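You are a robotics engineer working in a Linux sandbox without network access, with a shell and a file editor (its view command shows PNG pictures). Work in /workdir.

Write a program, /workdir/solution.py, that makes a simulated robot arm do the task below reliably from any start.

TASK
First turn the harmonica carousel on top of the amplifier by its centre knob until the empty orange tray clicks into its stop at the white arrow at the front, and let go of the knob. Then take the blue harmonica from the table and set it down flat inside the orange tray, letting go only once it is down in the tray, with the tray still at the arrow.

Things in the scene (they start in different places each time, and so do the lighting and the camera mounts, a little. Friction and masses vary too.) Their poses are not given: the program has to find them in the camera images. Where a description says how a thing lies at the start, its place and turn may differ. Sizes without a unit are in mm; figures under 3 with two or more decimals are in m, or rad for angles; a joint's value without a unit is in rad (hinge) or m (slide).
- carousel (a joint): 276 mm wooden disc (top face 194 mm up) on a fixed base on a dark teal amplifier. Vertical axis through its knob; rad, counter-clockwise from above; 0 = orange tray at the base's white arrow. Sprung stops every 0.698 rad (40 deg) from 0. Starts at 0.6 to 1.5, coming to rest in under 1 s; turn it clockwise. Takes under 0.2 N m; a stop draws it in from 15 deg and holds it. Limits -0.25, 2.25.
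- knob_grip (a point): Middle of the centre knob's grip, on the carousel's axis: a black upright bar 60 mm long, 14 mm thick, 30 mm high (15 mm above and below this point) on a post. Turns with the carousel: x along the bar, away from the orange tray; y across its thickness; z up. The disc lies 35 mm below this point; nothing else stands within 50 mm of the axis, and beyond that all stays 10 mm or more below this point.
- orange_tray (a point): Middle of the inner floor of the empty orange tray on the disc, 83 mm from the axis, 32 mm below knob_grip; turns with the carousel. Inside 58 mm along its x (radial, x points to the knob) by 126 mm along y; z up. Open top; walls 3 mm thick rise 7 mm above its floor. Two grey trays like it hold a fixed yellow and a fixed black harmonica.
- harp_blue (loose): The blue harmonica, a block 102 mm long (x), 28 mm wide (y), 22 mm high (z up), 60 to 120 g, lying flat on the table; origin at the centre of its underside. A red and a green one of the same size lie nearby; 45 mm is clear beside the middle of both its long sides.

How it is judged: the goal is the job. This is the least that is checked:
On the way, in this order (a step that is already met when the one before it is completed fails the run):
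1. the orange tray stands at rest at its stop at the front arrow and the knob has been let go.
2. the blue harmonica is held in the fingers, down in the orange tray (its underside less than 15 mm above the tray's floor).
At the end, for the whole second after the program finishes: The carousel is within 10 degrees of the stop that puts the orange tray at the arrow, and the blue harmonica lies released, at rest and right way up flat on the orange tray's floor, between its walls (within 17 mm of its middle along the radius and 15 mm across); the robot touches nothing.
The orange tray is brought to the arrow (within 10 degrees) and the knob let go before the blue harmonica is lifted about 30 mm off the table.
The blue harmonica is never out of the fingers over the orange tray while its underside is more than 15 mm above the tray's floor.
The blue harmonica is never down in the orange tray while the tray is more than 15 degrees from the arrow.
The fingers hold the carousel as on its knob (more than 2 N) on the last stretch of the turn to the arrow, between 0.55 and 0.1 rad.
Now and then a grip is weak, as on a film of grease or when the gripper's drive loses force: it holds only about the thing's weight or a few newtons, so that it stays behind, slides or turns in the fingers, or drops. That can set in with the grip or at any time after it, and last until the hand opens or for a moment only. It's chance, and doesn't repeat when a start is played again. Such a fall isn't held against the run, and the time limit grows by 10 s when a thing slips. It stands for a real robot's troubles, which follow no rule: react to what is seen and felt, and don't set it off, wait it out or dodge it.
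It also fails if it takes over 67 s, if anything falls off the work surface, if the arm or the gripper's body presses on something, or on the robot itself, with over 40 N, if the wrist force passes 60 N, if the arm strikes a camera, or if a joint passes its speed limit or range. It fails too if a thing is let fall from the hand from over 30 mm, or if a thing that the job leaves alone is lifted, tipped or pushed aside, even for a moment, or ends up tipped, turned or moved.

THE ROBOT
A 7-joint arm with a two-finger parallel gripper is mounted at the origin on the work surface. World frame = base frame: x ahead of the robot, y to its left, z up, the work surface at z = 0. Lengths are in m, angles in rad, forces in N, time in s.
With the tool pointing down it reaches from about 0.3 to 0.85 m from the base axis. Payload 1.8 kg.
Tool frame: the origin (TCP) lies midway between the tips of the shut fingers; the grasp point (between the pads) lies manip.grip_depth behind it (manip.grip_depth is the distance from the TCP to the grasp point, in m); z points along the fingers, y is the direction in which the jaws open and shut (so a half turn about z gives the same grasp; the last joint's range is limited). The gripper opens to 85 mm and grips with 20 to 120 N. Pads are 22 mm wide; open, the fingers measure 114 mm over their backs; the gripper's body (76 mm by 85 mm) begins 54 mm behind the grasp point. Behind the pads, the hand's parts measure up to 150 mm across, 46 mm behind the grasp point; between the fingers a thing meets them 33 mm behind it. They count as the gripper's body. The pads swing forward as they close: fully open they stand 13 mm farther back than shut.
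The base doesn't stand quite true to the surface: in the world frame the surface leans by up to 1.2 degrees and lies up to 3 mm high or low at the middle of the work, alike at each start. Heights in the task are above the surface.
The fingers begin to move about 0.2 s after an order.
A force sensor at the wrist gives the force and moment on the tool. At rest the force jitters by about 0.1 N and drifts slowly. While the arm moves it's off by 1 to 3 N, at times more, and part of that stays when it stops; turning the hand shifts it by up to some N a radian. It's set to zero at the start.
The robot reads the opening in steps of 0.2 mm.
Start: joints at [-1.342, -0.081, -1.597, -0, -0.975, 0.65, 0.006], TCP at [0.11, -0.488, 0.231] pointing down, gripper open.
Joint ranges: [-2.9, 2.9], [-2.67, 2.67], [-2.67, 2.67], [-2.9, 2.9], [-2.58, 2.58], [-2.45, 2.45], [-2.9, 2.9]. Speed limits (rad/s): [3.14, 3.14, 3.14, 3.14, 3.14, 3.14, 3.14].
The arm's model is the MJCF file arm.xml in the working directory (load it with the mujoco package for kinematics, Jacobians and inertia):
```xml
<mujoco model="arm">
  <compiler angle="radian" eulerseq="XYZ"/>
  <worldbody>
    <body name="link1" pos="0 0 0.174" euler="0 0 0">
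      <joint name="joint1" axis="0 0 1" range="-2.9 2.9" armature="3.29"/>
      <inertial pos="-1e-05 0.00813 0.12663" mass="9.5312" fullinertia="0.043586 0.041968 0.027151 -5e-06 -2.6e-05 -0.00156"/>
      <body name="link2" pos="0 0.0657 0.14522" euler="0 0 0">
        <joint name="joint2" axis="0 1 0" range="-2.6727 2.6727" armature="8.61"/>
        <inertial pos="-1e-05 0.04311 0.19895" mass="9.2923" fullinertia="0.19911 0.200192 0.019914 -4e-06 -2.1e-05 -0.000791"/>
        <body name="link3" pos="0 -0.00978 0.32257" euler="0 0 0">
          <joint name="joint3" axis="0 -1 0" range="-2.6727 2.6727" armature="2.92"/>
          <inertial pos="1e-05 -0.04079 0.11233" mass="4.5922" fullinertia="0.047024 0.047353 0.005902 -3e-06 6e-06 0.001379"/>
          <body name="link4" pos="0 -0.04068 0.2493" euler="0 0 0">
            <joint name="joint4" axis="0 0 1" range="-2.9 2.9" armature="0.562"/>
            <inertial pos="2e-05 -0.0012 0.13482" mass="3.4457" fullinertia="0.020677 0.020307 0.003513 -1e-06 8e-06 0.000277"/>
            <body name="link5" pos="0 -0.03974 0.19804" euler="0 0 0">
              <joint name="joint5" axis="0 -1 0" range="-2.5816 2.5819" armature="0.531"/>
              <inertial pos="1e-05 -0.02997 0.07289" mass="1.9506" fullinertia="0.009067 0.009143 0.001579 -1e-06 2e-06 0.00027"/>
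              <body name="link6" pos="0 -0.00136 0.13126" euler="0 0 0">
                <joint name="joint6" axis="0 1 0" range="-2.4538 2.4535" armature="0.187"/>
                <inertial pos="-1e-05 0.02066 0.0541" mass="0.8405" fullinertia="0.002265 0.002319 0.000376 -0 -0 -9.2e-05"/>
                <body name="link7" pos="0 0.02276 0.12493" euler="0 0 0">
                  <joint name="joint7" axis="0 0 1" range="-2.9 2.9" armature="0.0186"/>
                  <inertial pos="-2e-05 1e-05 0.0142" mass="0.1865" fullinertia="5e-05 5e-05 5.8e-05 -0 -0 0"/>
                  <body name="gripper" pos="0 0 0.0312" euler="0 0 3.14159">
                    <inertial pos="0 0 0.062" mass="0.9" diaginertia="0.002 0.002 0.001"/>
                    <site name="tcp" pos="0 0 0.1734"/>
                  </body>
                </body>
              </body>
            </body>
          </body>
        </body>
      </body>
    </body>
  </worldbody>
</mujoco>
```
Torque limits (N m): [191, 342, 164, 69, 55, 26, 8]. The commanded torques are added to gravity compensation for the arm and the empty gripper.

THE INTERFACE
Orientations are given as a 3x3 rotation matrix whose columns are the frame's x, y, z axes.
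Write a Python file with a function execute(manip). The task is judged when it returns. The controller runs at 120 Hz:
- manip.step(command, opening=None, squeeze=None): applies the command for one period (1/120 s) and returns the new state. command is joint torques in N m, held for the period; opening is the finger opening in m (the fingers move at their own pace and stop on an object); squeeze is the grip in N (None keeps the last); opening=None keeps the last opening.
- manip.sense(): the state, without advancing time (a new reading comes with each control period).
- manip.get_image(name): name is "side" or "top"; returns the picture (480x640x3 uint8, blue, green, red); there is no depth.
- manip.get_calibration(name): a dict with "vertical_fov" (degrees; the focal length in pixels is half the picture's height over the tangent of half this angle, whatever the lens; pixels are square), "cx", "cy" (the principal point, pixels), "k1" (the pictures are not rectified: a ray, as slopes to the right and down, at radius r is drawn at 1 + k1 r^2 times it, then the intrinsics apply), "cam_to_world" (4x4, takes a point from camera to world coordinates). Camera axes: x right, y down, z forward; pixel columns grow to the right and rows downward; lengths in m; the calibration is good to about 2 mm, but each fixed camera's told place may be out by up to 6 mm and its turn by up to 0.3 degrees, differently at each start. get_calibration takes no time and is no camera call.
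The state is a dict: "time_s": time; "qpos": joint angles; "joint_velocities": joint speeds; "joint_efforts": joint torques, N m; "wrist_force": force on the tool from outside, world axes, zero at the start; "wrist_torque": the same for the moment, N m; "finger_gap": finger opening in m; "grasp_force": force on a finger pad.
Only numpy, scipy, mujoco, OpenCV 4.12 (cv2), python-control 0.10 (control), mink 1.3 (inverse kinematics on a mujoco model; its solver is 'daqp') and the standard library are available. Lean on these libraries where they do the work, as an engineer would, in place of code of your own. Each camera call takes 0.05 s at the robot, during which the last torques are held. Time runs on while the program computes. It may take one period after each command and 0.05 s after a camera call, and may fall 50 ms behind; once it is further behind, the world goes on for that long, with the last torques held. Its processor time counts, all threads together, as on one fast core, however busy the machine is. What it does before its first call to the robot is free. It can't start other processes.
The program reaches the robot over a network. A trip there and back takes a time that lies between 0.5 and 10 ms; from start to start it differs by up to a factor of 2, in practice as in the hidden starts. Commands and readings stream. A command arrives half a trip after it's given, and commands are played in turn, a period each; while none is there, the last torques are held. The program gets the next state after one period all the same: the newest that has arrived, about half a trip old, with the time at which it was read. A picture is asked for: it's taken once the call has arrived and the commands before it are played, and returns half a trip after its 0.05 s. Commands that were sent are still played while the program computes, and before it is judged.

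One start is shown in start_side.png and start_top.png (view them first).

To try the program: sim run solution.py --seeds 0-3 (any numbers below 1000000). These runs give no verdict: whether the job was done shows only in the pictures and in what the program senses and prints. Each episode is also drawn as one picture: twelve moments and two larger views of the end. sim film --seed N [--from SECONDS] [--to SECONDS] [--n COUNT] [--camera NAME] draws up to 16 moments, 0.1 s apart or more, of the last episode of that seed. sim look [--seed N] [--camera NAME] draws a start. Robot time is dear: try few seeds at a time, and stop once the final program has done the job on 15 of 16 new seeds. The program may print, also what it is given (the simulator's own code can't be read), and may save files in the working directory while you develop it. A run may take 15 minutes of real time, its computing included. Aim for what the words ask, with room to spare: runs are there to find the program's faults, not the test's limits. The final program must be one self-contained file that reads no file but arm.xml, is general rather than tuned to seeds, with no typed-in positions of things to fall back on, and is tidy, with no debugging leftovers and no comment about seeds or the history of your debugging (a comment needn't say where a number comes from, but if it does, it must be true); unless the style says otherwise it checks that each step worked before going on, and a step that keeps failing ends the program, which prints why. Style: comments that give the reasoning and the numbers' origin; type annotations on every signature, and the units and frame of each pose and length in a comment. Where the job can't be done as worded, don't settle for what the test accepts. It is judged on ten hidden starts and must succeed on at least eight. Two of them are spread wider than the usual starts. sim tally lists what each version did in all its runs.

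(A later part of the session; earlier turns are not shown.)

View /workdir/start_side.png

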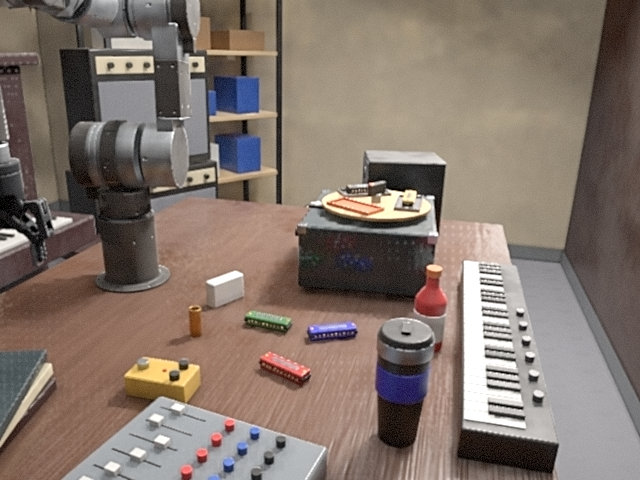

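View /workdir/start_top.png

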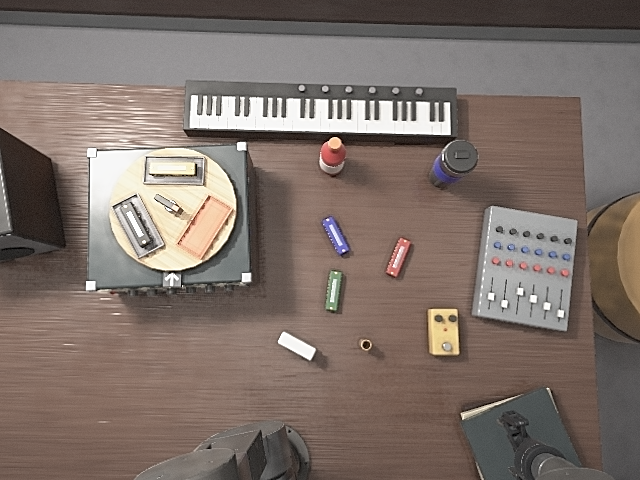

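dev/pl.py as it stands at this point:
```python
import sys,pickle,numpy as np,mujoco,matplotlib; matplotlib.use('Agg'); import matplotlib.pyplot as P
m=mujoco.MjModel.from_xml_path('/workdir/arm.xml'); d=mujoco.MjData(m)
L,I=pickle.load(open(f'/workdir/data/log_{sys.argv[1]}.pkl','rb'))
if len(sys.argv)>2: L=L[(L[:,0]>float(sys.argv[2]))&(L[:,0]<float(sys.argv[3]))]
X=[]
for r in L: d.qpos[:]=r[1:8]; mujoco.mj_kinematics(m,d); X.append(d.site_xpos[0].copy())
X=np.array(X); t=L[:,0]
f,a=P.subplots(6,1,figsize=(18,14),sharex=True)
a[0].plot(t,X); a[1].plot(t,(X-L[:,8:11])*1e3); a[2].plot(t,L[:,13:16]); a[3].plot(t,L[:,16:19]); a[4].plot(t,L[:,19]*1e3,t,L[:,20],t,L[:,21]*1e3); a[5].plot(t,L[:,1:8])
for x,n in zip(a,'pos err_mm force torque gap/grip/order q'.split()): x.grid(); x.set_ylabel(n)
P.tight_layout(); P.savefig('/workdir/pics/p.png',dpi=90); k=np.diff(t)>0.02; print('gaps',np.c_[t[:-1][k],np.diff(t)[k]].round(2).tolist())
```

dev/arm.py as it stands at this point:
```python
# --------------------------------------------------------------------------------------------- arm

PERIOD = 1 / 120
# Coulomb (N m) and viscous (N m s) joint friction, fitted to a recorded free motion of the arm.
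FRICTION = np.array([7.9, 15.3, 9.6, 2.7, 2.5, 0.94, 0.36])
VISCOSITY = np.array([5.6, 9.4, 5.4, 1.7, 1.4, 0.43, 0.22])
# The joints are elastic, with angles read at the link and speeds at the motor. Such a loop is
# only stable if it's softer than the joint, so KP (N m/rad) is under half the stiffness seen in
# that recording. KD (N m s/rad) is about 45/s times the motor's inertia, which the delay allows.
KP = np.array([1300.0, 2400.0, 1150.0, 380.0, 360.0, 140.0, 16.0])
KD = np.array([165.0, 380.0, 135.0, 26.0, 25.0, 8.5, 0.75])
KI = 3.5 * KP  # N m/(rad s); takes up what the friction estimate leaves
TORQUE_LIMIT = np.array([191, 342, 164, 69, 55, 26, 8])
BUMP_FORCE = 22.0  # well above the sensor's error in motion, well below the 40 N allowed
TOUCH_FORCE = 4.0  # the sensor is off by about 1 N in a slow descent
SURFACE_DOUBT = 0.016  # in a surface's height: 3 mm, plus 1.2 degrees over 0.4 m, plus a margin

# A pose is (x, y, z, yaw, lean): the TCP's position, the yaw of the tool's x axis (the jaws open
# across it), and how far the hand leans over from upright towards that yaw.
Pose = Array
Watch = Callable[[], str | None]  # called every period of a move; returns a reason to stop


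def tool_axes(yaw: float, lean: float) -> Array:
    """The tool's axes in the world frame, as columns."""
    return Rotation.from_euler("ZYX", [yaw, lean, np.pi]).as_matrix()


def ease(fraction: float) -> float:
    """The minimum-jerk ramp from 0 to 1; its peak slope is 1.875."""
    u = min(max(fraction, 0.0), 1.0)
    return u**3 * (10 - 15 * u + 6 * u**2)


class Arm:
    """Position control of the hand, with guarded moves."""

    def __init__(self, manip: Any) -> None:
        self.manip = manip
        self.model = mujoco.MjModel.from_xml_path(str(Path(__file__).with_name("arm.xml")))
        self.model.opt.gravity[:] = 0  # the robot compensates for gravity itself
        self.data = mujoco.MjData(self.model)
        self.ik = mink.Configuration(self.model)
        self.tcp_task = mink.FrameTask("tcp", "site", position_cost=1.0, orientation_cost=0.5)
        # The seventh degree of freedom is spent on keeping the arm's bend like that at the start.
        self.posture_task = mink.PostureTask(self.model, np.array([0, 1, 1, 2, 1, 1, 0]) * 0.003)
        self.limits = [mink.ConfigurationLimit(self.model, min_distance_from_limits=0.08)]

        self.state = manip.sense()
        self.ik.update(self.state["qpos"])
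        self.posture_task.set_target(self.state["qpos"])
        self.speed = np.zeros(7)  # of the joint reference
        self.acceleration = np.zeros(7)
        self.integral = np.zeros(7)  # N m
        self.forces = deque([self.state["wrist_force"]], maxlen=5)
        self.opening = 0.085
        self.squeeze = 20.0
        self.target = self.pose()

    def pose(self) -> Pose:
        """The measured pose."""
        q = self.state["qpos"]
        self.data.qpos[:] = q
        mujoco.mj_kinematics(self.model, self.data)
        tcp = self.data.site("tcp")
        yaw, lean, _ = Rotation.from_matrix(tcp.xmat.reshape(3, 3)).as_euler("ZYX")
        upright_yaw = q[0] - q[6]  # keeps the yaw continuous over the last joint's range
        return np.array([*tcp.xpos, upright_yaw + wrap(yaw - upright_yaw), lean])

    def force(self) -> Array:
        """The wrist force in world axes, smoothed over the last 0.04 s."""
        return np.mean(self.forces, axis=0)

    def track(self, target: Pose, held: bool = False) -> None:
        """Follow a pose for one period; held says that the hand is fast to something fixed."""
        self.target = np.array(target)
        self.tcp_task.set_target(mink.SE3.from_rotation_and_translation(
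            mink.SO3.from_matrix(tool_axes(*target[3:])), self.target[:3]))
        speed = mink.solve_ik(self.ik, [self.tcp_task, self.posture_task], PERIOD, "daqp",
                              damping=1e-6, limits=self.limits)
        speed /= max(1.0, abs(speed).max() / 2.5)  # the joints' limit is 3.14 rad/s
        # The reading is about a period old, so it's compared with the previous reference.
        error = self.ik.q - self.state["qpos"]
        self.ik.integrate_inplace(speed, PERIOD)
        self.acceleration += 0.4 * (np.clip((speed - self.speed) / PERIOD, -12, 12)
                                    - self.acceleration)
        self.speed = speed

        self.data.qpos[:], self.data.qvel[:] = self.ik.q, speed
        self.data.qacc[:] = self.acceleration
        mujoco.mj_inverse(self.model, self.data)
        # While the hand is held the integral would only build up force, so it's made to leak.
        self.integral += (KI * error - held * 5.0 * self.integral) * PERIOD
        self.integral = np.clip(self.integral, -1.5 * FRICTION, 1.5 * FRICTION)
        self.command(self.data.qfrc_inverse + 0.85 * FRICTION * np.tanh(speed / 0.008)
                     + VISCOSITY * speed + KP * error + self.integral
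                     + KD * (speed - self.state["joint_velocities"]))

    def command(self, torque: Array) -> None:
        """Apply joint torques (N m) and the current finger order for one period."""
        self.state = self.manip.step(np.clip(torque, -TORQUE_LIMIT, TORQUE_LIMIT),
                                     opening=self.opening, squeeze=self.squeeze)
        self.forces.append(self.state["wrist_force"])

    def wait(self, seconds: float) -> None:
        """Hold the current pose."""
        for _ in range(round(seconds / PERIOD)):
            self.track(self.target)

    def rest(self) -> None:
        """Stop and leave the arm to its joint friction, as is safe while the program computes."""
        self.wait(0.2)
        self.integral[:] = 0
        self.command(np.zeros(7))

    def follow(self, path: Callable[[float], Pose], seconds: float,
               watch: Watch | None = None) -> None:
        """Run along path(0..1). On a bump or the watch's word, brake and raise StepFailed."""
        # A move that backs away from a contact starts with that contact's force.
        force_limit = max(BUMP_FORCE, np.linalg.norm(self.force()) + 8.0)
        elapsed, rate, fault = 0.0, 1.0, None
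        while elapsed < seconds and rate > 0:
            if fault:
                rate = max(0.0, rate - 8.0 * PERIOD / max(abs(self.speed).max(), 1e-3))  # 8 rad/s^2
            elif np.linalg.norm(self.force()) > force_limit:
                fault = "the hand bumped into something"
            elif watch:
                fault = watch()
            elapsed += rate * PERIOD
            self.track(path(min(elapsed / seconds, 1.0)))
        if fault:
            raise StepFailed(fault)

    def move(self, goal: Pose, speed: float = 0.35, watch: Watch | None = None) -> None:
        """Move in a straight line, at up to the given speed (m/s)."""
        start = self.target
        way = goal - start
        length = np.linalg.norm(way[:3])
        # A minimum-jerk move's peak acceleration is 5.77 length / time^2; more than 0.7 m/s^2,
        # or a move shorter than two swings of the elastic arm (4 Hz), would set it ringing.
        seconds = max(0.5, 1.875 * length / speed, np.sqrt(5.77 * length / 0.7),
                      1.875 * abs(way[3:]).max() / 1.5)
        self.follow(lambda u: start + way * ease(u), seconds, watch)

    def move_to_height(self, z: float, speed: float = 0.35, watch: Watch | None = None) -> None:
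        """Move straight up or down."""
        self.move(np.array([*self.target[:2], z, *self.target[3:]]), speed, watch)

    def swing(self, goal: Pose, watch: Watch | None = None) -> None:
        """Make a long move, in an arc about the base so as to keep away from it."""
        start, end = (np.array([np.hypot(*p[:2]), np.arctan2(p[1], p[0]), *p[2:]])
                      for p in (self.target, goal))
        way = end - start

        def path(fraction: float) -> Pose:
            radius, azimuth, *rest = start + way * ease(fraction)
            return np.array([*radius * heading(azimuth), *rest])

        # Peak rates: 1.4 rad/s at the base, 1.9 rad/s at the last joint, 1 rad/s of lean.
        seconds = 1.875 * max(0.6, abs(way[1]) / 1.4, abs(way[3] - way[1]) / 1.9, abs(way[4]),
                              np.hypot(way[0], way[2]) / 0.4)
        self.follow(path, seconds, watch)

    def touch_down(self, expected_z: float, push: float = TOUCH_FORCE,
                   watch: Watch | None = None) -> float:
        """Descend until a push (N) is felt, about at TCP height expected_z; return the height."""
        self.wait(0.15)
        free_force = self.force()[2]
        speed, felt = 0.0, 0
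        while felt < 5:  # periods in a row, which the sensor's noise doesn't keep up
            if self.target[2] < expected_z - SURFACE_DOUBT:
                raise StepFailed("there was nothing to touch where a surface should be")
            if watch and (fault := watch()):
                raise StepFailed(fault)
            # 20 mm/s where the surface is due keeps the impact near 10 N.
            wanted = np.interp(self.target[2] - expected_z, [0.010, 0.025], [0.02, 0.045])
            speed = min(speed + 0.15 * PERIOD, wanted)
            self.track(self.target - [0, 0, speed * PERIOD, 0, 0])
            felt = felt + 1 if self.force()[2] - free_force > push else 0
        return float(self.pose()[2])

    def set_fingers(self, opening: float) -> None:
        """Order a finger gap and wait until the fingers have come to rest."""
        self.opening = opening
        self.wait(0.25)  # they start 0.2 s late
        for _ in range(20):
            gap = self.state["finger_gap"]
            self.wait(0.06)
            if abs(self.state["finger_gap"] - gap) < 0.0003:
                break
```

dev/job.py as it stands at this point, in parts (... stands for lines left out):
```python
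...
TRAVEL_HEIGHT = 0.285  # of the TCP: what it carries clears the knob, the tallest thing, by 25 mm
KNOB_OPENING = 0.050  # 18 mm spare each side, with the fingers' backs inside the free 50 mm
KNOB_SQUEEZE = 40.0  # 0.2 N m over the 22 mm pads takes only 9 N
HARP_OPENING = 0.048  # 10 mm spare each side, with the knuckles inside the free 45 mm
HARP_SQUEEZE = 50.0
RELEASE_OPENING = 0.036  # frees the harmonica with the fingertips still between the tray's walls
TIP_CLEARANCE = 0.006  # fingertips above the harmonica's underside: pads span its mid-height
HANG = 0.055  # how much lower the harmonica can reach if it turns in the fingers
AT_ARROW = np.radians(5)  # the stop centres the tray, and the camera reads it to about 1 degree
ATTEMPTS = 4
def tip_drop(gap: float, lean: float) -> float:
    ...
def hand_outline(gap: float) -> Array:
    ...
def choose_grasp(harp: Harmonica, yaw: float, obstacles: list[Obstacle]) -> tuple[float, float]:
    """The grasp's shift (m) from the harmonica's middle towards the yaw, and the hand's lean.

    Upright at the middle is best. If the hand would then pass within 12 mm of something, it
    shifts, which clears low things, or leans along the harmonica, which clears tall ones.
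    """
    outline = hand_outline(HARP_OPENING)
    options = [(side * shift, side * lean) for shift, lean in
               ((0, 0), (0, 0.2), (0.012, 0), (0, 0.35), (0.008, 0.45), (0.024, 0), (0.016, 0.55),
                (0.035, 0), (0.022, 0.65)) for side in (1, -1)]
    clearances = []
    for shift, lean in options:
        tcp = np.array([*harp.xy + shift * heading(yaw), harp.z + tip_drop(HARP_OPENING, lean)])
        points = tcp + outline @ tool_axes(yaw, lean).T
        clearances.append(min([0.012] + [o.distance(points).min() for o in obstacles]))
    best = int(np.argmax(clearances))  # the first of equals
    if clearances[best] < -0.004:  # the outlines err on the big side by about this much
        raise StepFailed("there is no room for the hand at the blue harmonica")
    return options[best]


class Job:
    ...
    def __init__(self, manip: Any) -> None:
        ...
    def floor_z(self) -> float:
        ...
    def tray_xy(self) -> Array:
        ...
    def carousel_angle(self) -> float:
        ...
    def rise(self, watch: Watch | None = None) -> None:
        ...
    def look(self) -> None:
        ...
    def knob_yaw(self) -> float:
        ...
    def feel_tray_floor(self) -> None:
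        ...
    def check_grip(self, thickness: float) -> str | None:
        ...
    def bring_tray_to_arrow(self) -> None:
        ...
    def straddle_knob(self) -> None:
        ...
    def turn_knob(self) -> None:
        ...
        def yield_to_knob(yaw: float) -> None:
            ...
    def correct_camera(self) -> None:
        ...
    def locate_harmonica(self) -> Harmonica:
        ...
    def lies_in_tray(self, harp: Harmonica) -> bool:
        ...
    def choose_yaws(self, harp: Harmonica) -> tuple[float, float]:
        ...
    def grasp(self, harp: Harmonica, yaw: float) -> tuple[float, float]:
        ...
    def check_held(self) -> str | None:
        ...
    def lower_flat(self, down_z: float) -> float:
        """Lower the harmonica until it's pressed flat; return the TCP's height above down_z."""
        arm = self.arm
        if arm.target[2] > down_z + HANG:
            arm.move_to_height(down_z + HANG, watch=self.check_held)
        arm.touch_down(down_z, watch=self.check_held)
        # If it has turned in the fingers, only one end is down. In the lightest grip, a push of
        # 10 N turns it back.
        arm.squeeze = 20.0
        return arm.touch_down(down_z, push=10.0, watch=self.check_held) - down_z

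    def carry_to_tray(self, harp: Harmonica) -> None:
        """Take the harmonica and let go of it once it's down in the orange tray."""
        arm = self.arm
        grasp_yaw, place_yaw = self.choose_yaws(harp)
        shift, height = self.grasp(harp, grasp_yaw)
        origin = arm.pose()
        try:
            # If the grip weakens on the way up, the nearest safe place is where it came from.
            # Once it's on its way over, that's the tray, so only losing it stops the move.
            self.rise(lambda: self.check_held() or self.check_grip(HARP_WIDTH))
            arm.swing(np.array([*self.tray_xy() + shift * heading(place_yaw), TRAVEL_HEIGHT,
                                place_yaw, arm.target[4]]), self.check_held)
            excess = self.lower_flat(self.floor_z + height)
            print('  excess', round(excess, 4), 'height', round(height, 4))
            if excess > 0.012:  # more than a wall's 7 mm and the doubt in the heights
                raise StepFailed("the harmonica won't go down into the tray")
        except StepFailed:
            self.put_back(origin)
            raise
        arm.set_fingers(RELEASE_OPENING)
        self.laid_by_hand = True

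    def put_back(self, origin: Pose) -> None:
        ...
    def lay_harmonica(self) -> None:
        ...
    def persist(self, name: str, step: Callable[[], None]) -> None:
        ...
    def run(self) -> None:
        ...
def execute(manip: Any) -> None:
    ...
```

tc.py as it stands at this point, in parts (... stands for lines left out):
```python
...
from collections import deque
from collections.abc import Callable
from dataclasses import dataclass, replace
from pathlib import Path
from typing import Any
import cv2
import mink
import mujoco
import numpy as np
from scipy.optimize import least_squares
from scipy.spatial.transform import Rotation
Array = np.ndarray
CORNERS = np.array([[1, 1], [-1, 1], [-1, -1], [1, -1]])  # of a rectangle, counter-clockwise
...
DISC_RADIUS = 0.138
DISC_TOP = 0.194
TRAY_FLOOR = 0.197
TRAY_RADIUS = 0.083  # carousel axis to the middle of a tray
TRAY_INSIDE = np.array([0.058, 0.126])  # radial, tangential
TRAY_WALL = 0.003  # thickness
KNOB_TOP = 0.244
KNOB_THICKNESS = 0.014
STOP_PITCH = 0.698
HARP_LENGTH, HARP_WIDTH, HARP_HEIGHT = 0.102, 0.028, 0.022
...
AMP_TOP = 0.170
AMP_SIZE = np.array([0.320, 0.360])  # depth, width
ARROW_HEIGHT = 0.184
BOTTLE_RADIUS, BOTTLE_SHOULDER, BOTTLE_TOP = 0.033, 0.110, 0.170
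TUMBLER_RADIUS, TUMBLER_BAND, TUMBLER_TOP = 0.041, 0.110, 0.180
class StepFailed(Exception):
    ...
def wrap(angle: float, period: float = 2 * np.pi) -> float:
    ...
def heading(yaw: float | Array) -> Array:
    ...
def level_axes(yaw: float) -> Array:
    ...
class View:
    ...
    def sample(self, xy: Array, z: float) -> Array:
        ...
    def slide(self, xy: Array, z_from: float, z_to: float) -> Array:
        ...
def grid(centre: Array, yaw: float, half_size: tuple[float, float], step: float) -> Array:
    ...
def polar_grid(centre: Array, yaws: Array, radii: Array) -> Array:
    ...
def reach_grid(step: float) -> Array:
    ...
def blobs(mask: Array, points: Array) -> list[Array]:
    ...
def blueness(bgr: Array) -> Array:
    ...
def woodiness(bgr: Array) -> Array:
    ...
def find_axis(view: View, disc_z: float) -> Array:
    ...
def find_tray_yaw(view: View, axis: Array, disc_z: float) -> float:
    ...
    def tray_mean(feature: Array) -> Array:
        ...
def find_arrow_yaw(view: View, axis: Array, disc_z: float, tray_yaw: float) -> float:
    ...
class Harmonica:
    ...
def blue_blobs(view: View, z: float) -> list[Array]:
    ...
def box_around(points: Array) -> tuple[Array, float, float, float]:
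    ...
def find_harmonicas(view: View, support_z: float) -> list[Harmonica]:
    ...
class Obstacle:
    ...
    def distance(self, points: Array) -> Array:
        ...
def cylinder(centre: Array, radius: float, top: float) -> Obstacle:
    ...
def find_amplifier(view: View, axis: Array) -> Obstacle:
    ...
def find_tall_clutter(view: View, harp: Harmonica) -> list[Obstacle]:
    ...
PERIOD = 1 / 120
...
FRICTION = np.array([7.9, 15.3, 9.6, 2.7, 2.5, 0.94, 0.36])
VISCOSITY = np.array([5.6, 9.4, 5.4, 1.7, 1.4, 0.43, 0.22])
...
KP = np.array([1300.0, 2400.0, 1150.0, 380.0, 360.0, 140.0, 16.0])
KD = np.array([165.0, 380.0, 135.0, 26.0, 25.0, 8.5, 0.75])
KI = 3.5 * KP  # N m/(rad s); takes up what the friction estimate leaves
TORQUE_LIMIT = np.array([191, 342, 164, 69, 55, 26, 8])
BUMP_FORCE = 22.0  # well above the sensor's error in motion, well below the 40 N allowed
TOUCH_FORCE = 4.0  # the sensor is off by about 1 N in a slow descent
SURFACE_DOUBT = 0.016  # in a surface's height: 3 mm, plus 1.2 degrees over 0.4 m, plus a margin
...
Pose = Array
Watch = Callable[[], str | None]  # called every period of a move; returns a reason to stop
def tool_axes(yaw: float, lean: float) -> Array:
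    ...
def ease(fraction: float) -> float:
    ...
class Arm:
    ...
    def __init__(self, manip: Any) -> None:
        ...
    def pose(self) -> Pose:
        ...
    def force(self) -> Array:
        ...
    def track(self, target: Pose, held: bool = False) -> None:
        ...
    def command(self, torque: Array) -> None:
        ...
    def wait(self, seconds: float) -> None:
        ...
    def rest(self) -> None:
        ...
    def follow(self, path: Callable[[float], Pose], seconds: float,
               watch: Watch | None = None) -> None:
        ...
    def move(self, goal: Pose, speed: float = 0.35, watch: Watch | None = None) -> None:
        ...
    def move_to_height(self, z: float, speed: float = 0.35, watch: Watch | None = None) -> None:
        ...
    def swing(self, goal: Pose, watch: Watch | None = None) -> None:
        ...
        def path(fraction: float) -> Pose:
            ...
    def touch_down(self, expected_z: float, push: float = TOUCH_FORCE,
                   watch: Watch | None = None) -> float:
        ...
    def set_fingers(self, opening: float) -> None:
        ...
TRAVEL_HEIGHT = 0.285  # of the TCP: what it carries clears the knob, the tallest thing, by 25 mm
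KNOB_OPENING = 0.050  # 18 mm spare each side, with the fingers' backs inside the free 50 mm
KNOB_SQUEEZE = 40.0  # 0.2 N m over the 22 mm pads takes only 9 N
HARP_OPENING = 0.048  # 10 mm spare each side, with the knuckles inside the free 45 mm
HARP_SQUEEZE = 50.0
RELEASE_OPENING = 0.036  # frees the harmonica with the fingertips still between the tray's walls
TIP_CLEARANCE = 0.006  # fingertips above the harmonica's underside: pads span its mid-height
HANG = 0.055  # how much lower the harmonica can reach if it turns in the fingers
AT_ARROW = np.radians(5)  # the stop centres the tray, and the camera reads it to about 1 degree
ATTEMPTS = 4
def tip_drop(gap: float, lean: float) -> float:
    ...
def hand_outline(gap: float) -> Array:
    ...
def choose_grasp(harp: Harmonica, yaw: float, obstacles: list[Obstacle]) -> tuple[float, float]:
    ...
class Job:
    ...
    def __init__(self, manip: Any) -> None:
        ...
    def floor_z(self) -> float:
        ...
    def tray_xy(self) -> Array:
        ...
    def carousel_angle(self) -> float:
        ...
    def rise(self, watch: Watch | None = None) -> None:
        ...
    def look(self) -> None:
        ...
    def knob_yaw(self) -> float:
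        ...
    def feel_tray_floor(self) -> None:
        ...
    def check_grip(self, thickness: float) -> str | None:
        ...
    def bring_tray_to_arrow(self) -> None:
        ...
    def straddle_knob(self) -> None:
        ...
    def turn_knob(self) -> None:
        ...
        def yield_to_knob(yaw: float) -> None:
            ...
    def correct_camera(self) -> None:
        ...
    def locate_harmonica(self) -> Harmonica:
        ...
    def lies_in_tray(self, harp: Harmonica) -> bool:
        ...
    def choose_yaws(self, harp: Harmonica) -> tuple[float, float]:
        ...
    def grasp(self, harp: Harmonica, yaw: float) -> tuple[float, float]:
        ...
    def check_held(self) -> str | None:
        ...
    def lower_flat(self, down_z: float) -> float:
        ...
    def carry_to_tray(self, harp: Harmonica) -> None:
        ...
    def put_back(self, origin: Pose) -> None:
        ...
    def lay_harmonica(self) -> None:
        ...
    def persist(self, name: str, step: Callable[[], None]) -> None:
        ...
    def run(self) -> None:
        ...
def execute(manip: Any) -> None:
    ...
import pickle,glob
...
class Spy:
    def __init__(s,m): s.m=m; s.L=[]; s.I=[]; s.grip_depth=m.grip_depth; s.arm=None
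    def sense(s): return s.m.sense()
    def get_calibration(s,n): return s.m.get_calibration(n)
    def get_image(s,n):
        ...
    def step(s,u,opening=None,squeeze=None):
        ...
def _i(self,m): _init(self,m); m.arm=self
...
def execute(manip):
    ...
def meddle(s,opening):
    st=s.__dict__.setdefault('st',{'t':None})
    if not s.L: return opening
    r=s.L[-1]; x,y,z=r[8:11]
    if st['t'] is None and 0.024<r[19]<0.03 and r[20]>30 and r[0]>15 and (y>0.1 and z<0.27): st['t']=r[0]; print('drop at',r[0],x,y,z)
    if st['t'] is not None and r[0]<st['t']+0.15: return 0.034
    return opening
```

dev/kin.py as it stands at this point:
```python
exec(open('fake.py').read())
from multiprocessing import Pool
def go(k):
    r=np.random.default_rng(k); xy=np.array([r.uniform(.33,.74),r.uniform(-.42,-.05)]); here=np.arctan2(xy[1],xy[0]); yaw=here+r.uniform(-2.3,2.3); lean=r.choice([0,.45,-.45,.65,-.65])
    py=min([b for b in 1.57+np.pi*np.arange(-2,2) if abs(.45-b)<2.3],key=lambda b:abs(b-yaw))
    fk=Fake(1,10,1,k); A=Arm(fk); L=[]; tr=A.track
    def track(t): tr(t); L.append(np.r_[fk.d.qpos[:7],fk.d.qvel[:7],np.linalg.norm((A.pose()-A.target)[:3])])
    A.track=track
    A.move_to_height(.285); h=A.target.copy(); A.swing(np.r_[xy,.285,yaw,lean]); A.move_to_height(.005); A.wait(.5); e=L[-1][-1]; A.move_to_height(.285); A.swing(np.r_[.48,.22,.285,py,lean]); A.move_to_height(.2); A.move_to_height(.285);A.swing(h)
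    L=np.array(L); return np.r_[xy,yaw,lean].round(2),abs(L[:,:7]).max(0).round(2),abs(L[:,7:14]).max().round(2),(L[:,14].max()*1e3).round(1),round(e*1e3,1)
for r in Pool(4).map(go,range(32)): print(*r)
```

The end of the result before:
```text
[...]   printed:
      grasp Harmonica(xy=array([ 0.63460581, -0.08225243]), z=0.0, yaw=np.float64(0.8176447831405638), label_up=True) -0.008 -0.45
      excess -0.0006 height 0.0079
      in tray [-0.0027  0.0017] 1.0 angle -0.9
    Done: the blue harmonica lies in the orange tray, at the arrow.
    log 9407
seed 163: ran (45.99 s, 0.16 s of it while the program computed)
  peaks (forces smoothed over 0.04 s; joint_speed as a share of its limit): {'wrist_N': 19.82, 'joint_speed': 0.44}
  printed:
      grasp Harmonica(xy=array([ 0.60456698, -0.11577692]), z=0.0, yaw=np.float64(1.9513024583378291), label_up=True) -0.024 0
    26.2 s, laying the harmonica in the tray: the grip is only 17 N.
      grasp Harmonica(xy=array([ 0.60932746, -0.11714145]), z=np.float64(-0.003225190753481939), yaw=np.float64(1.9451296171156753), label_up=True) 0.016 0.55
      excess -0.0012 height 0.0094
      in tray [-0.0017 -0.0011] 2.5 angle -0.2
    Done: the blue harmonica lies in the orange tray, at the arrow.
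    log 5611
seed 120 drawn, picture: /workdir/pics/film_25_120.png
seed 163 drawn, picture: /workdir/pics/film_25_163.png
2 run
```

```bash
cd /workdir; python dev/pl.py 9407 17 32; cp pics/p.png pics/p2.png; python dev/pl.py 5611 19 44
```

View /workdir/pics/p.png

View /workdir/pics/p2.png

View /workdir/pics/film_25_120.png

```text
gaps []
gaps [[29.51, 0.2]]
```

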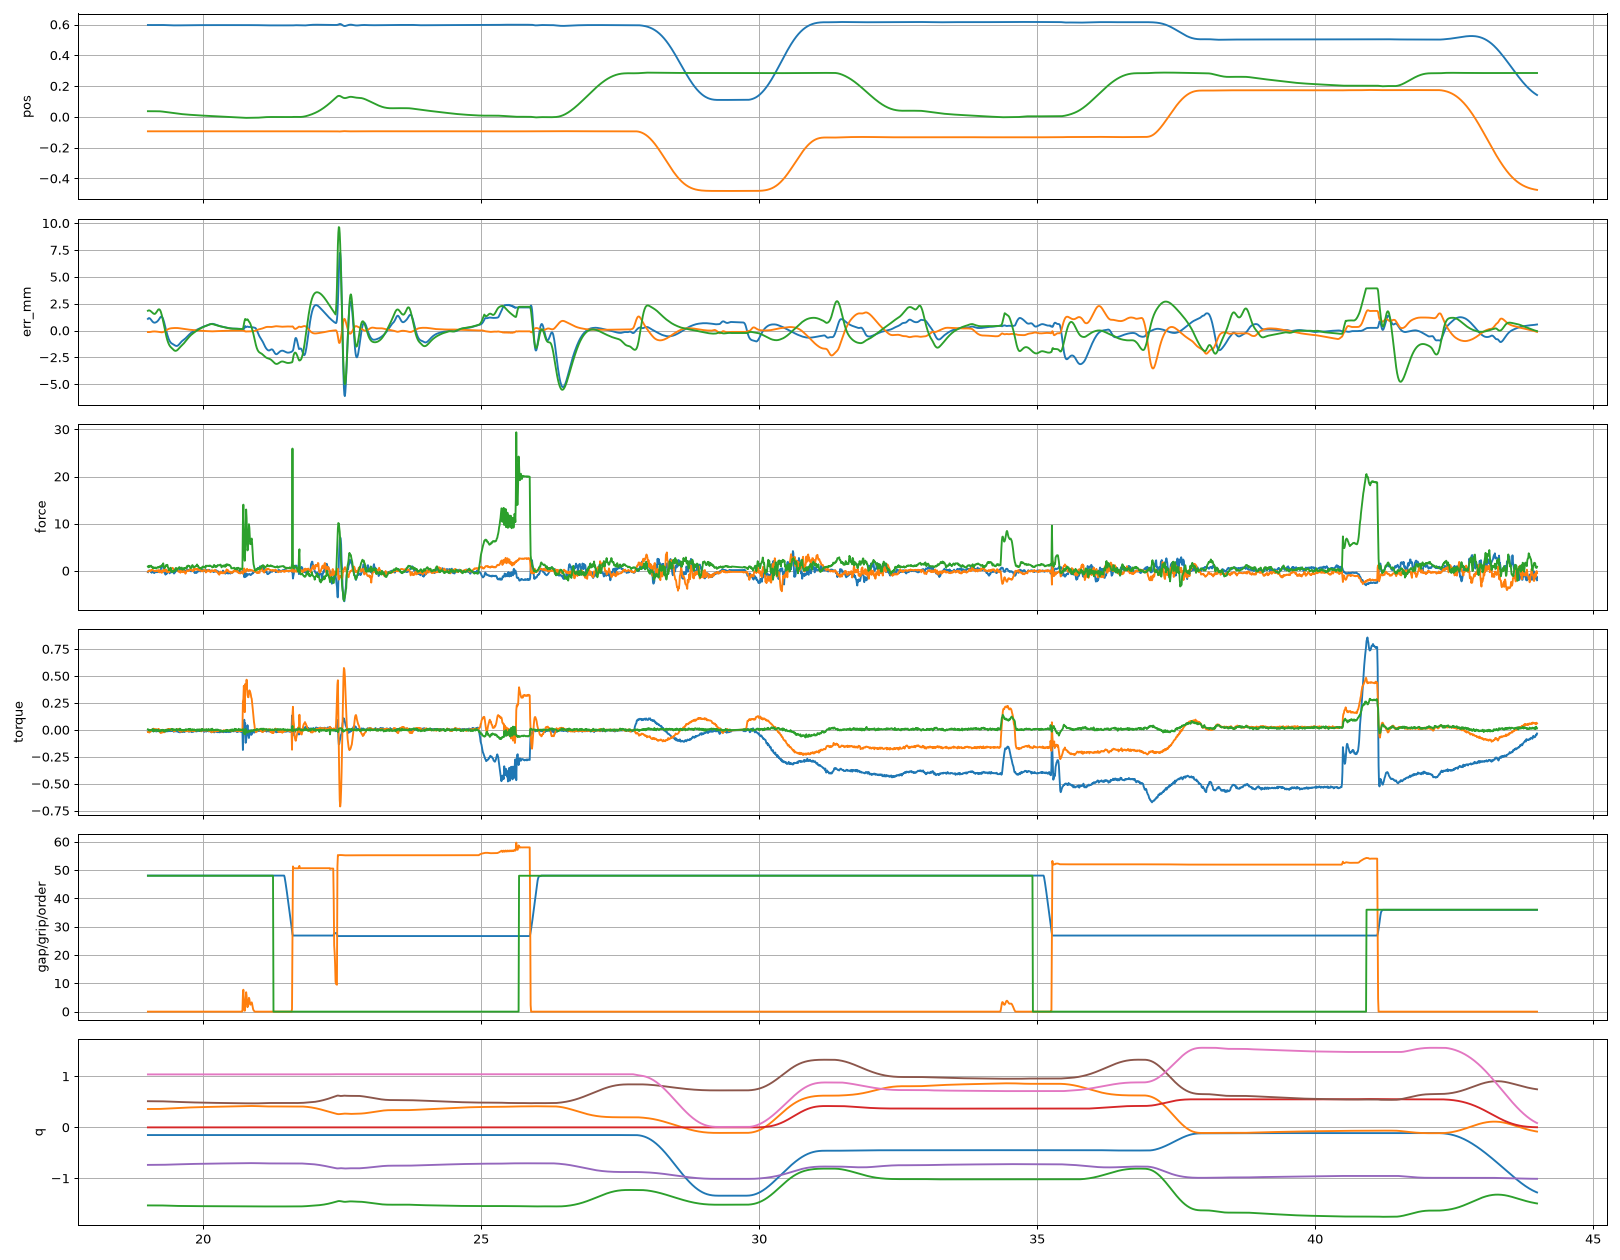

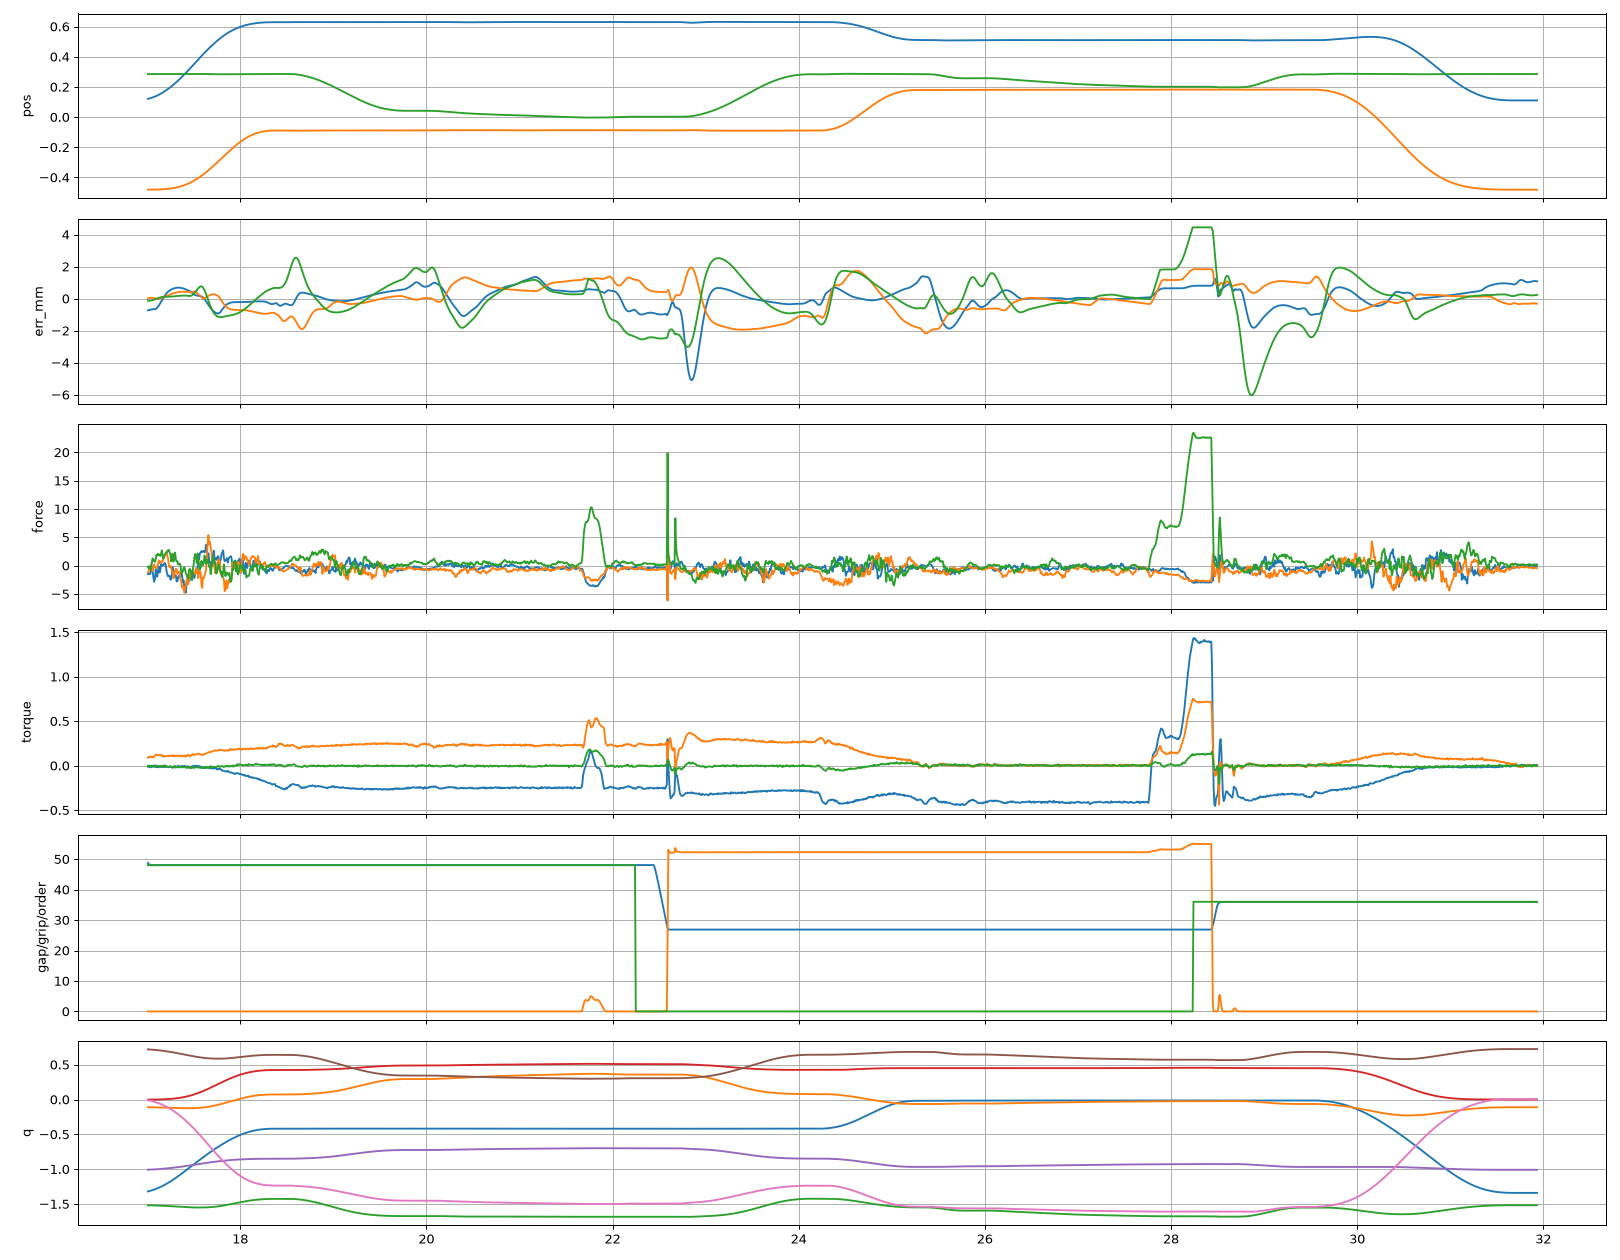

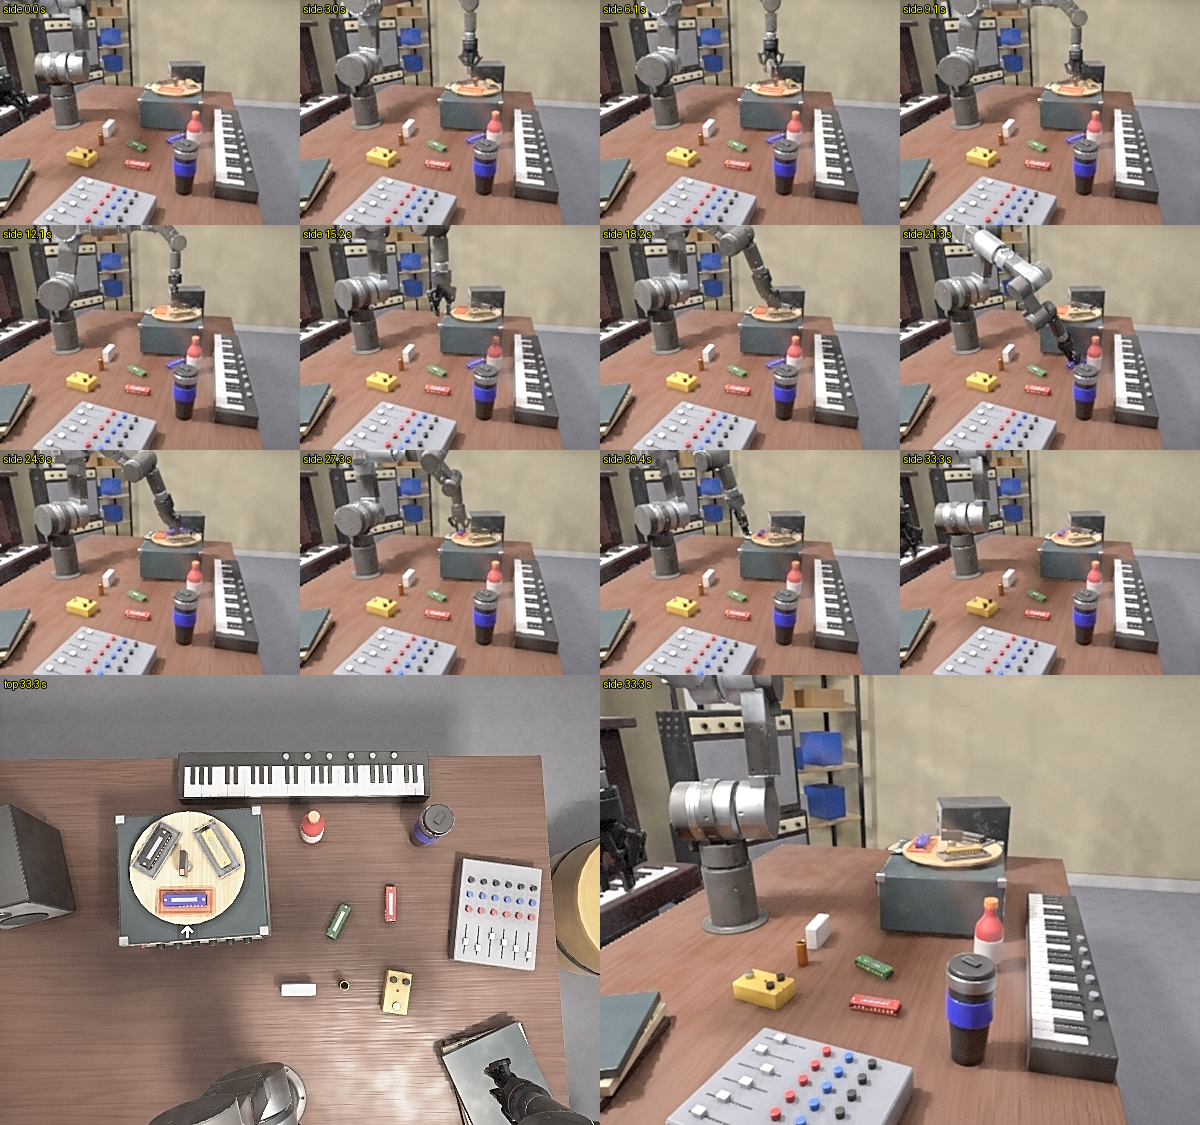

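```bash
cd /workdir/dev; python - <<'E'
s=open('arm.py').read()
a=s.index("        elapsed, rate, fault = "); b=s.index("        if fault:\n            raise")
s=s[:a]+'''        elapsed, rate, braking, fault = 0.0, 1.0, 0.0, None
        while elapsed < seconds and rate > 0:
            if np.linalg.norm(self.force()) > force_limit:
                fault, braking = "the hand bumped into something", 1 / 0.06
            elif not fault and watch and (fault := watch()):
                braking = 1 / 0.35  # gently, so as not to shake a thing out of a weak grip
            rate = max(0.0, rate - braking * PERIOD)
            elapsed += rate * PERIOD
            self.track(path(min(elapsed / seconds, 1.0)))
'''+s[b:]
a=s.index("        # Peak rates:"); b=s.index("        self.follow(path, seconds, watch)")
s=s[:a]+'''        # Peak rates: 1.4 rad/s at the base, 1.9 rad/s at the wrist, 0.4 m/s outwards and up.
        seconds = 1.875 * max(0.6, abs(way[1]) / 1.4, (abs(way[3] - way[1]) + 2 * abs(way[4])) / 1.9,
                              np.hypot(way[0], way[2]) / 0.4)
'''+s[b:]
open('arm.py','w').write(s)
s=open('job.py').read()
a=s.index("        arm.touch_down(down_z, watch=self.check_held)"); b=s.index("    def carry_to_tray")
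s=s[:a]+'''        # If it has turned in the fingers, one end lands first, and it takes about 12 N to turn
        # it back. Then the push is taken off, or the hand would spring down as the fingers open.
        z = arm.touch_down(down_z, push=16.0, watch=self.check_held)
        arm.move_to_height(z + 0.001)
        return z - down_z

'''+s[b:]
s=s.replace('''(0.008, 0.45), (0.024, 0), (0.016, 0.55),
                (0.035, 0), (0.022, 0.65))''','''(0.008, 0.45), (0.016, 0.55), (0.024, 0),
                (0.022, 0.65), (0.035, 0))''')
s=s.replace('''        points = tcp + outline @ tool_axes(yaw, lean).T
        clearances.append(min([0.012] + [o.distance(points).min() for o in obstacles]))
''','''        axes = tool_axes(yaw, lean)
        clearance = min(0.012, *(o.distance(tcp + outline @ axes.T).min() for o in obstacles))
        # Leaning outwards can take the wrist out of reach. In arm.xml it's 0.33 behind the TCP
        # and at most 0.90 from the shoulder, which is 0.32 up.
        wrist = np.array([*tcp[:2], TRAVEL_HEIGHT - 0.32]) - 0.33 * axes[:, 2]
        clearances.append(clearance if np.linalg.norm(wrist) < 0.865 else -np.inf)
''')
open('job.py','w').write(s)
E
mk(){ cat head.py vision.py arm.py job.py logger.py > ../$1; sed "s/TRIGGER/$2/" med.py >> ../$1; }
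mk ta.py "z>0.10";  mk tc.py "y>0.1 and z<0.27"
cat head.py vision.py arm.py job.py logger.py > ../tk.py; cat >> ../tk.py <<'E'

# test only: make the fingers lose the knob once, part of the way through the turn
def meddle(s,opening):
    st=s.__dict__.setdefault('st',{'t':None,'yaw':None})
    if not s.L: return opening
    r=s.L[-1]
    if st['yaw'] is None and 0.012<r[19]<0.016 and r[20]>30: st['yaw']=r[11]
    if st['t'] is None and st['yaw'] is not None and st['yaw']-r[11]>0.25: st['t']=r[0]
    if st['t'] is not None and r[0]<st['t']+0.4: return 0.03
    return opening
E
cd ..; (sim run ta.py --seeds 8; sim run tc.py --seeds 10; sim run tk.py --seeds 11) | grep -v -e reds; sed -i 's/lean=r.choice(\[0,.45,-.45,.65,-.65\])/&\n    if np.linalg.norm(np.r_[xy,-.035]-.33*tool_axes(yaw,lean)[:,2])>.865: return ("skip",)/' dev/kin.py; cd dev; OMP_NUM_THREADS=1 python kin.py
```

```text
seed 8: ran (42.43 s, 0.16 s of it while the program computed)
  peaks (forces smoothed over 0.04 s; joint_speed as a share of its limit): {'wrist_N': 20.45, 'joint_speed': 0.6}
  printed:
      blob 0.19457972136246665 [ 0.552 -0.213] [0.785 0.953 0.042 0.014]
      blob 0.16757972136246663 [ 0.556 -0.216] [0.782 0.964 0.043 0.014]
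      blob 0.0 [ 0.58 -0.24] [0.952 0.965 0.05  0.016]
      grasp Harmonica(xy=array([ 0.57922572, -0.24059692]), z=0.0, yaw=np.float64(2.426230966329521), label_up=True) 0 0
    drop at 22.2667 0.5796768962798804 -0.24104330477979513 0.10189940601091652
    23.1 s, laying the harmonica in the tray: the grip is only 0 N.
      blob 0.19457972136246665 [ 0.516 -0.258] [0.81  0.878 0.043 0.015]
      blob 0.16757972136246663 [ 0.519 -0.263] [0.806 0.866 0.044 0.016]
      blob -0.003208801692832448 [ 0.538 -0.294] [0.957 0.88  0.05  0.018]
      grasp Harmonica(xy=array([ 0.53812692, -0.29213709]), z=np.float64(-0.003208801692832448), yaw=np.float64(2.7149650327615142), label_up=True) 0.035 0
      excess 0.0003 height 0.0033
      blob 0.19457972136246665 [0.485 0.252] [0.945 0.984 0.049 0.014]
      in tray [-0.0016 -0.0001] -0.4 angle -0.9
    Done: the blue harmonica lies in the orange tray, at the arrow.
    log 4591
seed 8 drawn, picture: /workdir/pics/film_26_8.png
1 run
seed 10: ran (44.1 s, 0.08 s of it while the program computed)
  peaks (forces smoothed over 0.04 s; joint_speed as a share of its limit): {'wrist_N': 20.33, 'joint_speed': 0.6}
  printed:
      blob 0.1942325986906583 [ 0.474 -0.286] [0.772 0.994 0.042 0.014]
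      blob 0.16723259869065826 [ 0.476 -0.291] [0.769 0.996 0.043 0.014]
      blob 0.0 [ 0.486 -0.322] [0.928 0.997 0.049 0.016]
      grasp Harmonica(xy=array([ 0.48560188, -0.32019468]), z=0.0, yaw=np.float64(0.8110335523134693), label_up=True) 0 0
    drop at 24.3833 0.5104833477207654 0.17604012850302855 0.2697816509709862
    25.1 s, laying the harmonica in the tray: the harmonica slipped out.
      blob 0.1942325986906583 [0.5   0.178] [0.839 0.989 0.047 0.013]
      grasp Harmonica(xy=array([0.49973932, 0.17751314]), z=0.1942325986906583, yaw=np.float64(1.4513675335005656), label_up=True) 0.0 0.0
      excess -0.0002 height 0.0106
      blob 0.1942325986906583 [0.514 0.176] [0.84  0.984 0.047 0.013]
      in tray [-0.0022  0.0008] 0.5 angle -0.2
    Done: the blue harmonica lies in the orange tray, at the arrow.
    log 4929
seed 10 drawn, picture: /workdir/pics/film_27_10.png
1 run
seed 11: ran (43.02 s, 0.08 s of it while the program computed)
  peaks (forces smoothed over 0.04 s; joint_speed as a share of its limit): {'wrist_N': 19.3, 'joint_speed': 0.44}
  printed:
    11.5 s, turning the carousel: the knob slipped in the fingers.
      blob 0.19469628400703043 [ 0.495 -0.089] [0.78  0.93  0.042 0.014]
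      blob 0.16769628400703046 [ 0.498 -0.089] [0.783 0.931 0.043 0.014]
      blob 0.0 [ 0.515 -0.09 ] [0.954 0.927 0.05  0.016]
      grasp Harmonica(xy=array([ 0.51367727, -0.09012783]), z=0.0, yaw=np.float64(0.0831413092949678), label_up=True) 0 0
      excess -0.0033 height 0.0034
      blob 0.19469628400703043 [0.479 0.281] [0.953 0.99  0.048 0.013]
      in tray [-0.0011 -0.0015] -1.1 angle 0.2
    Done: the blue harmonica lies in the orange tray, at the arrow.
    log 6536
seed 11 drawn, picture: /workdir/pics/film_28_11.png
1 run
[ 0.59 -0.32 -2.61  0.  ] [1.34 0.58 1.6  0.   1.   0.95 2.12] 1.9 4.2 2.3
[ 0.54 -0.07 -1.76 -0.65] [1.34 0.53 1.68 0.58 1.   1.08 2.32] 1.56 4.4 1.8
[ 0.44 -0.31  0.83 -0.45] [1.34 0.3  1.74 0.46 1.   0.77 1.97] 1.56 5.6 1.8
[ 0.37 -0.33  0.65 -0.65] [1.34 0.34 1.84 0.65 1.06 0.74 2.17] 1.55 5.0 1.7
skip
skip
[ 0.55 -0.29 -1.09  0.65] [1.34 1.05 1.8  0.65 1.01 1.66 1.5 ] 1.55 5.3 1.7
[ 0.59 -0.09  1.12 -0.65] [1.34 0.45 1.8  0.68 1.01 0.74 2.01] 1.49 4.3 1.3
[ 0.46 -0.05 -0.95  0.65] [1.34 0.6  1.8  0.65 1.03 1.14 1.5 ] 1.31 5.2 2.2
skip
[ 0.72 -0.34  1.07 -0.45] [1.34 1.01 1.74 0.46 1.   1.3  1.8 ] 1.58 6.7 2.3
[ 0.38 -0.24 -0.08  0.65] [1.34 0.64 1.8  0.65 1.04 1.31 1.5 ] 1.48 5.2 2.2
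[ 0.43 -0.07 -1.59  0.  ] [1.34 0.26 2.03 0.   1.08 0.76 2.01] 1.69 5.3 1.3
[ 0.68 -0.1   1.28 -0.65] [1.34 0.75 1.8  0.65 1.01 0.96 1.99] 1.49 5.6 1.2
[ 0.67 -0.29  0.53  0.45] [1.34 1.08 1.6  0.36 1.   1.63 0.94] 1.65 8.7 2.5
[ 0.61 -0.12 -0.91  0.45] [1.34 0.83 1.74 0.45 1.   1.35 1.67] 1.43 5.3 2.4
[ 0.56 -0.26 -2.3  -0.45] [1.34 0.66 1.6  0.4  1.   1.05 2.26] 1.62 4.2 2.1
skip
[ 0.49 -0.15 -1.31  0.45] [1.34 0.49 1.74 0.45 1.   1.02 1.67] 1.35 4.3 1.9
[ 0.5  -0.08 -1.19 -0.65] [1.34 0.4  2.08 0.76 1.03 1.08 2.32] 1.59 5.0 1.9
[ 0.44 -0.25 -2.25  0.45] [1.34 0.22 1.83 0.47 1.01 0.88 1.67] 1.41 3.7 1.7
[ 0.65 -0.2   0.67  0.45] [1.34 0.92 1.6  0.36 1.   1.38 0.94] 1.65 7.8 3.0
[ 0.48 -0.35 -2.52  0.45] [1.34 0.36 1.74 0.49 1.   0.92 1.67] 1.33 3.6 2.1
[ 0.61 -0.18 -2.    0.65] [1.34 0.64 1.8  0.65 1.01 1.08 1.5 ] 0.99 5.8 1.3
[ 0.47 -0.27 -0.18  0.  ] [1.34 0.23 1.74 0.   1.   0.77 2.01] 1.9 5.4 1.8
[ 0.4  -0.42 -2.12 -0.45] [1.34 0.35 1.71 0.49 1.   0.97 2.26] 1.62 4.1 1.9
[ 0.53 -0.33 -2.55  0.45] [1.34 0.41 1.74 0.5  1.   0.94 1.71] 1.3 3.9 2.2
[ 0.62 -0.3  -2.2  -0.45] [1.34 0.79 1.6  0.43 1.   1.12 2.26] 1.62 5.2 2.2
[ 0.68 -0.09  1.09  0.65] [1.34 0.99 1.6  0.57 1.   1.37 1.08] 1.71 4.6 2.1
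[ 0.35 -0.23 -0.5   0.65] [1.34 0.6  1.8  0.65 1.08 1.24 1.5 ] 1.4 5.0 1.9
[ 0.43 -0.26 -2.42  0.65] [1.34 0.24 1.9  0.67 1.05 0.94 1.5 ] 1.43 3.2 1.7
[ 0.7  -0.39  0.28  0.  ] [1.34 0.96 1.6  0.   1.   1.35 1.13] 1.4 6.6 2.4
```

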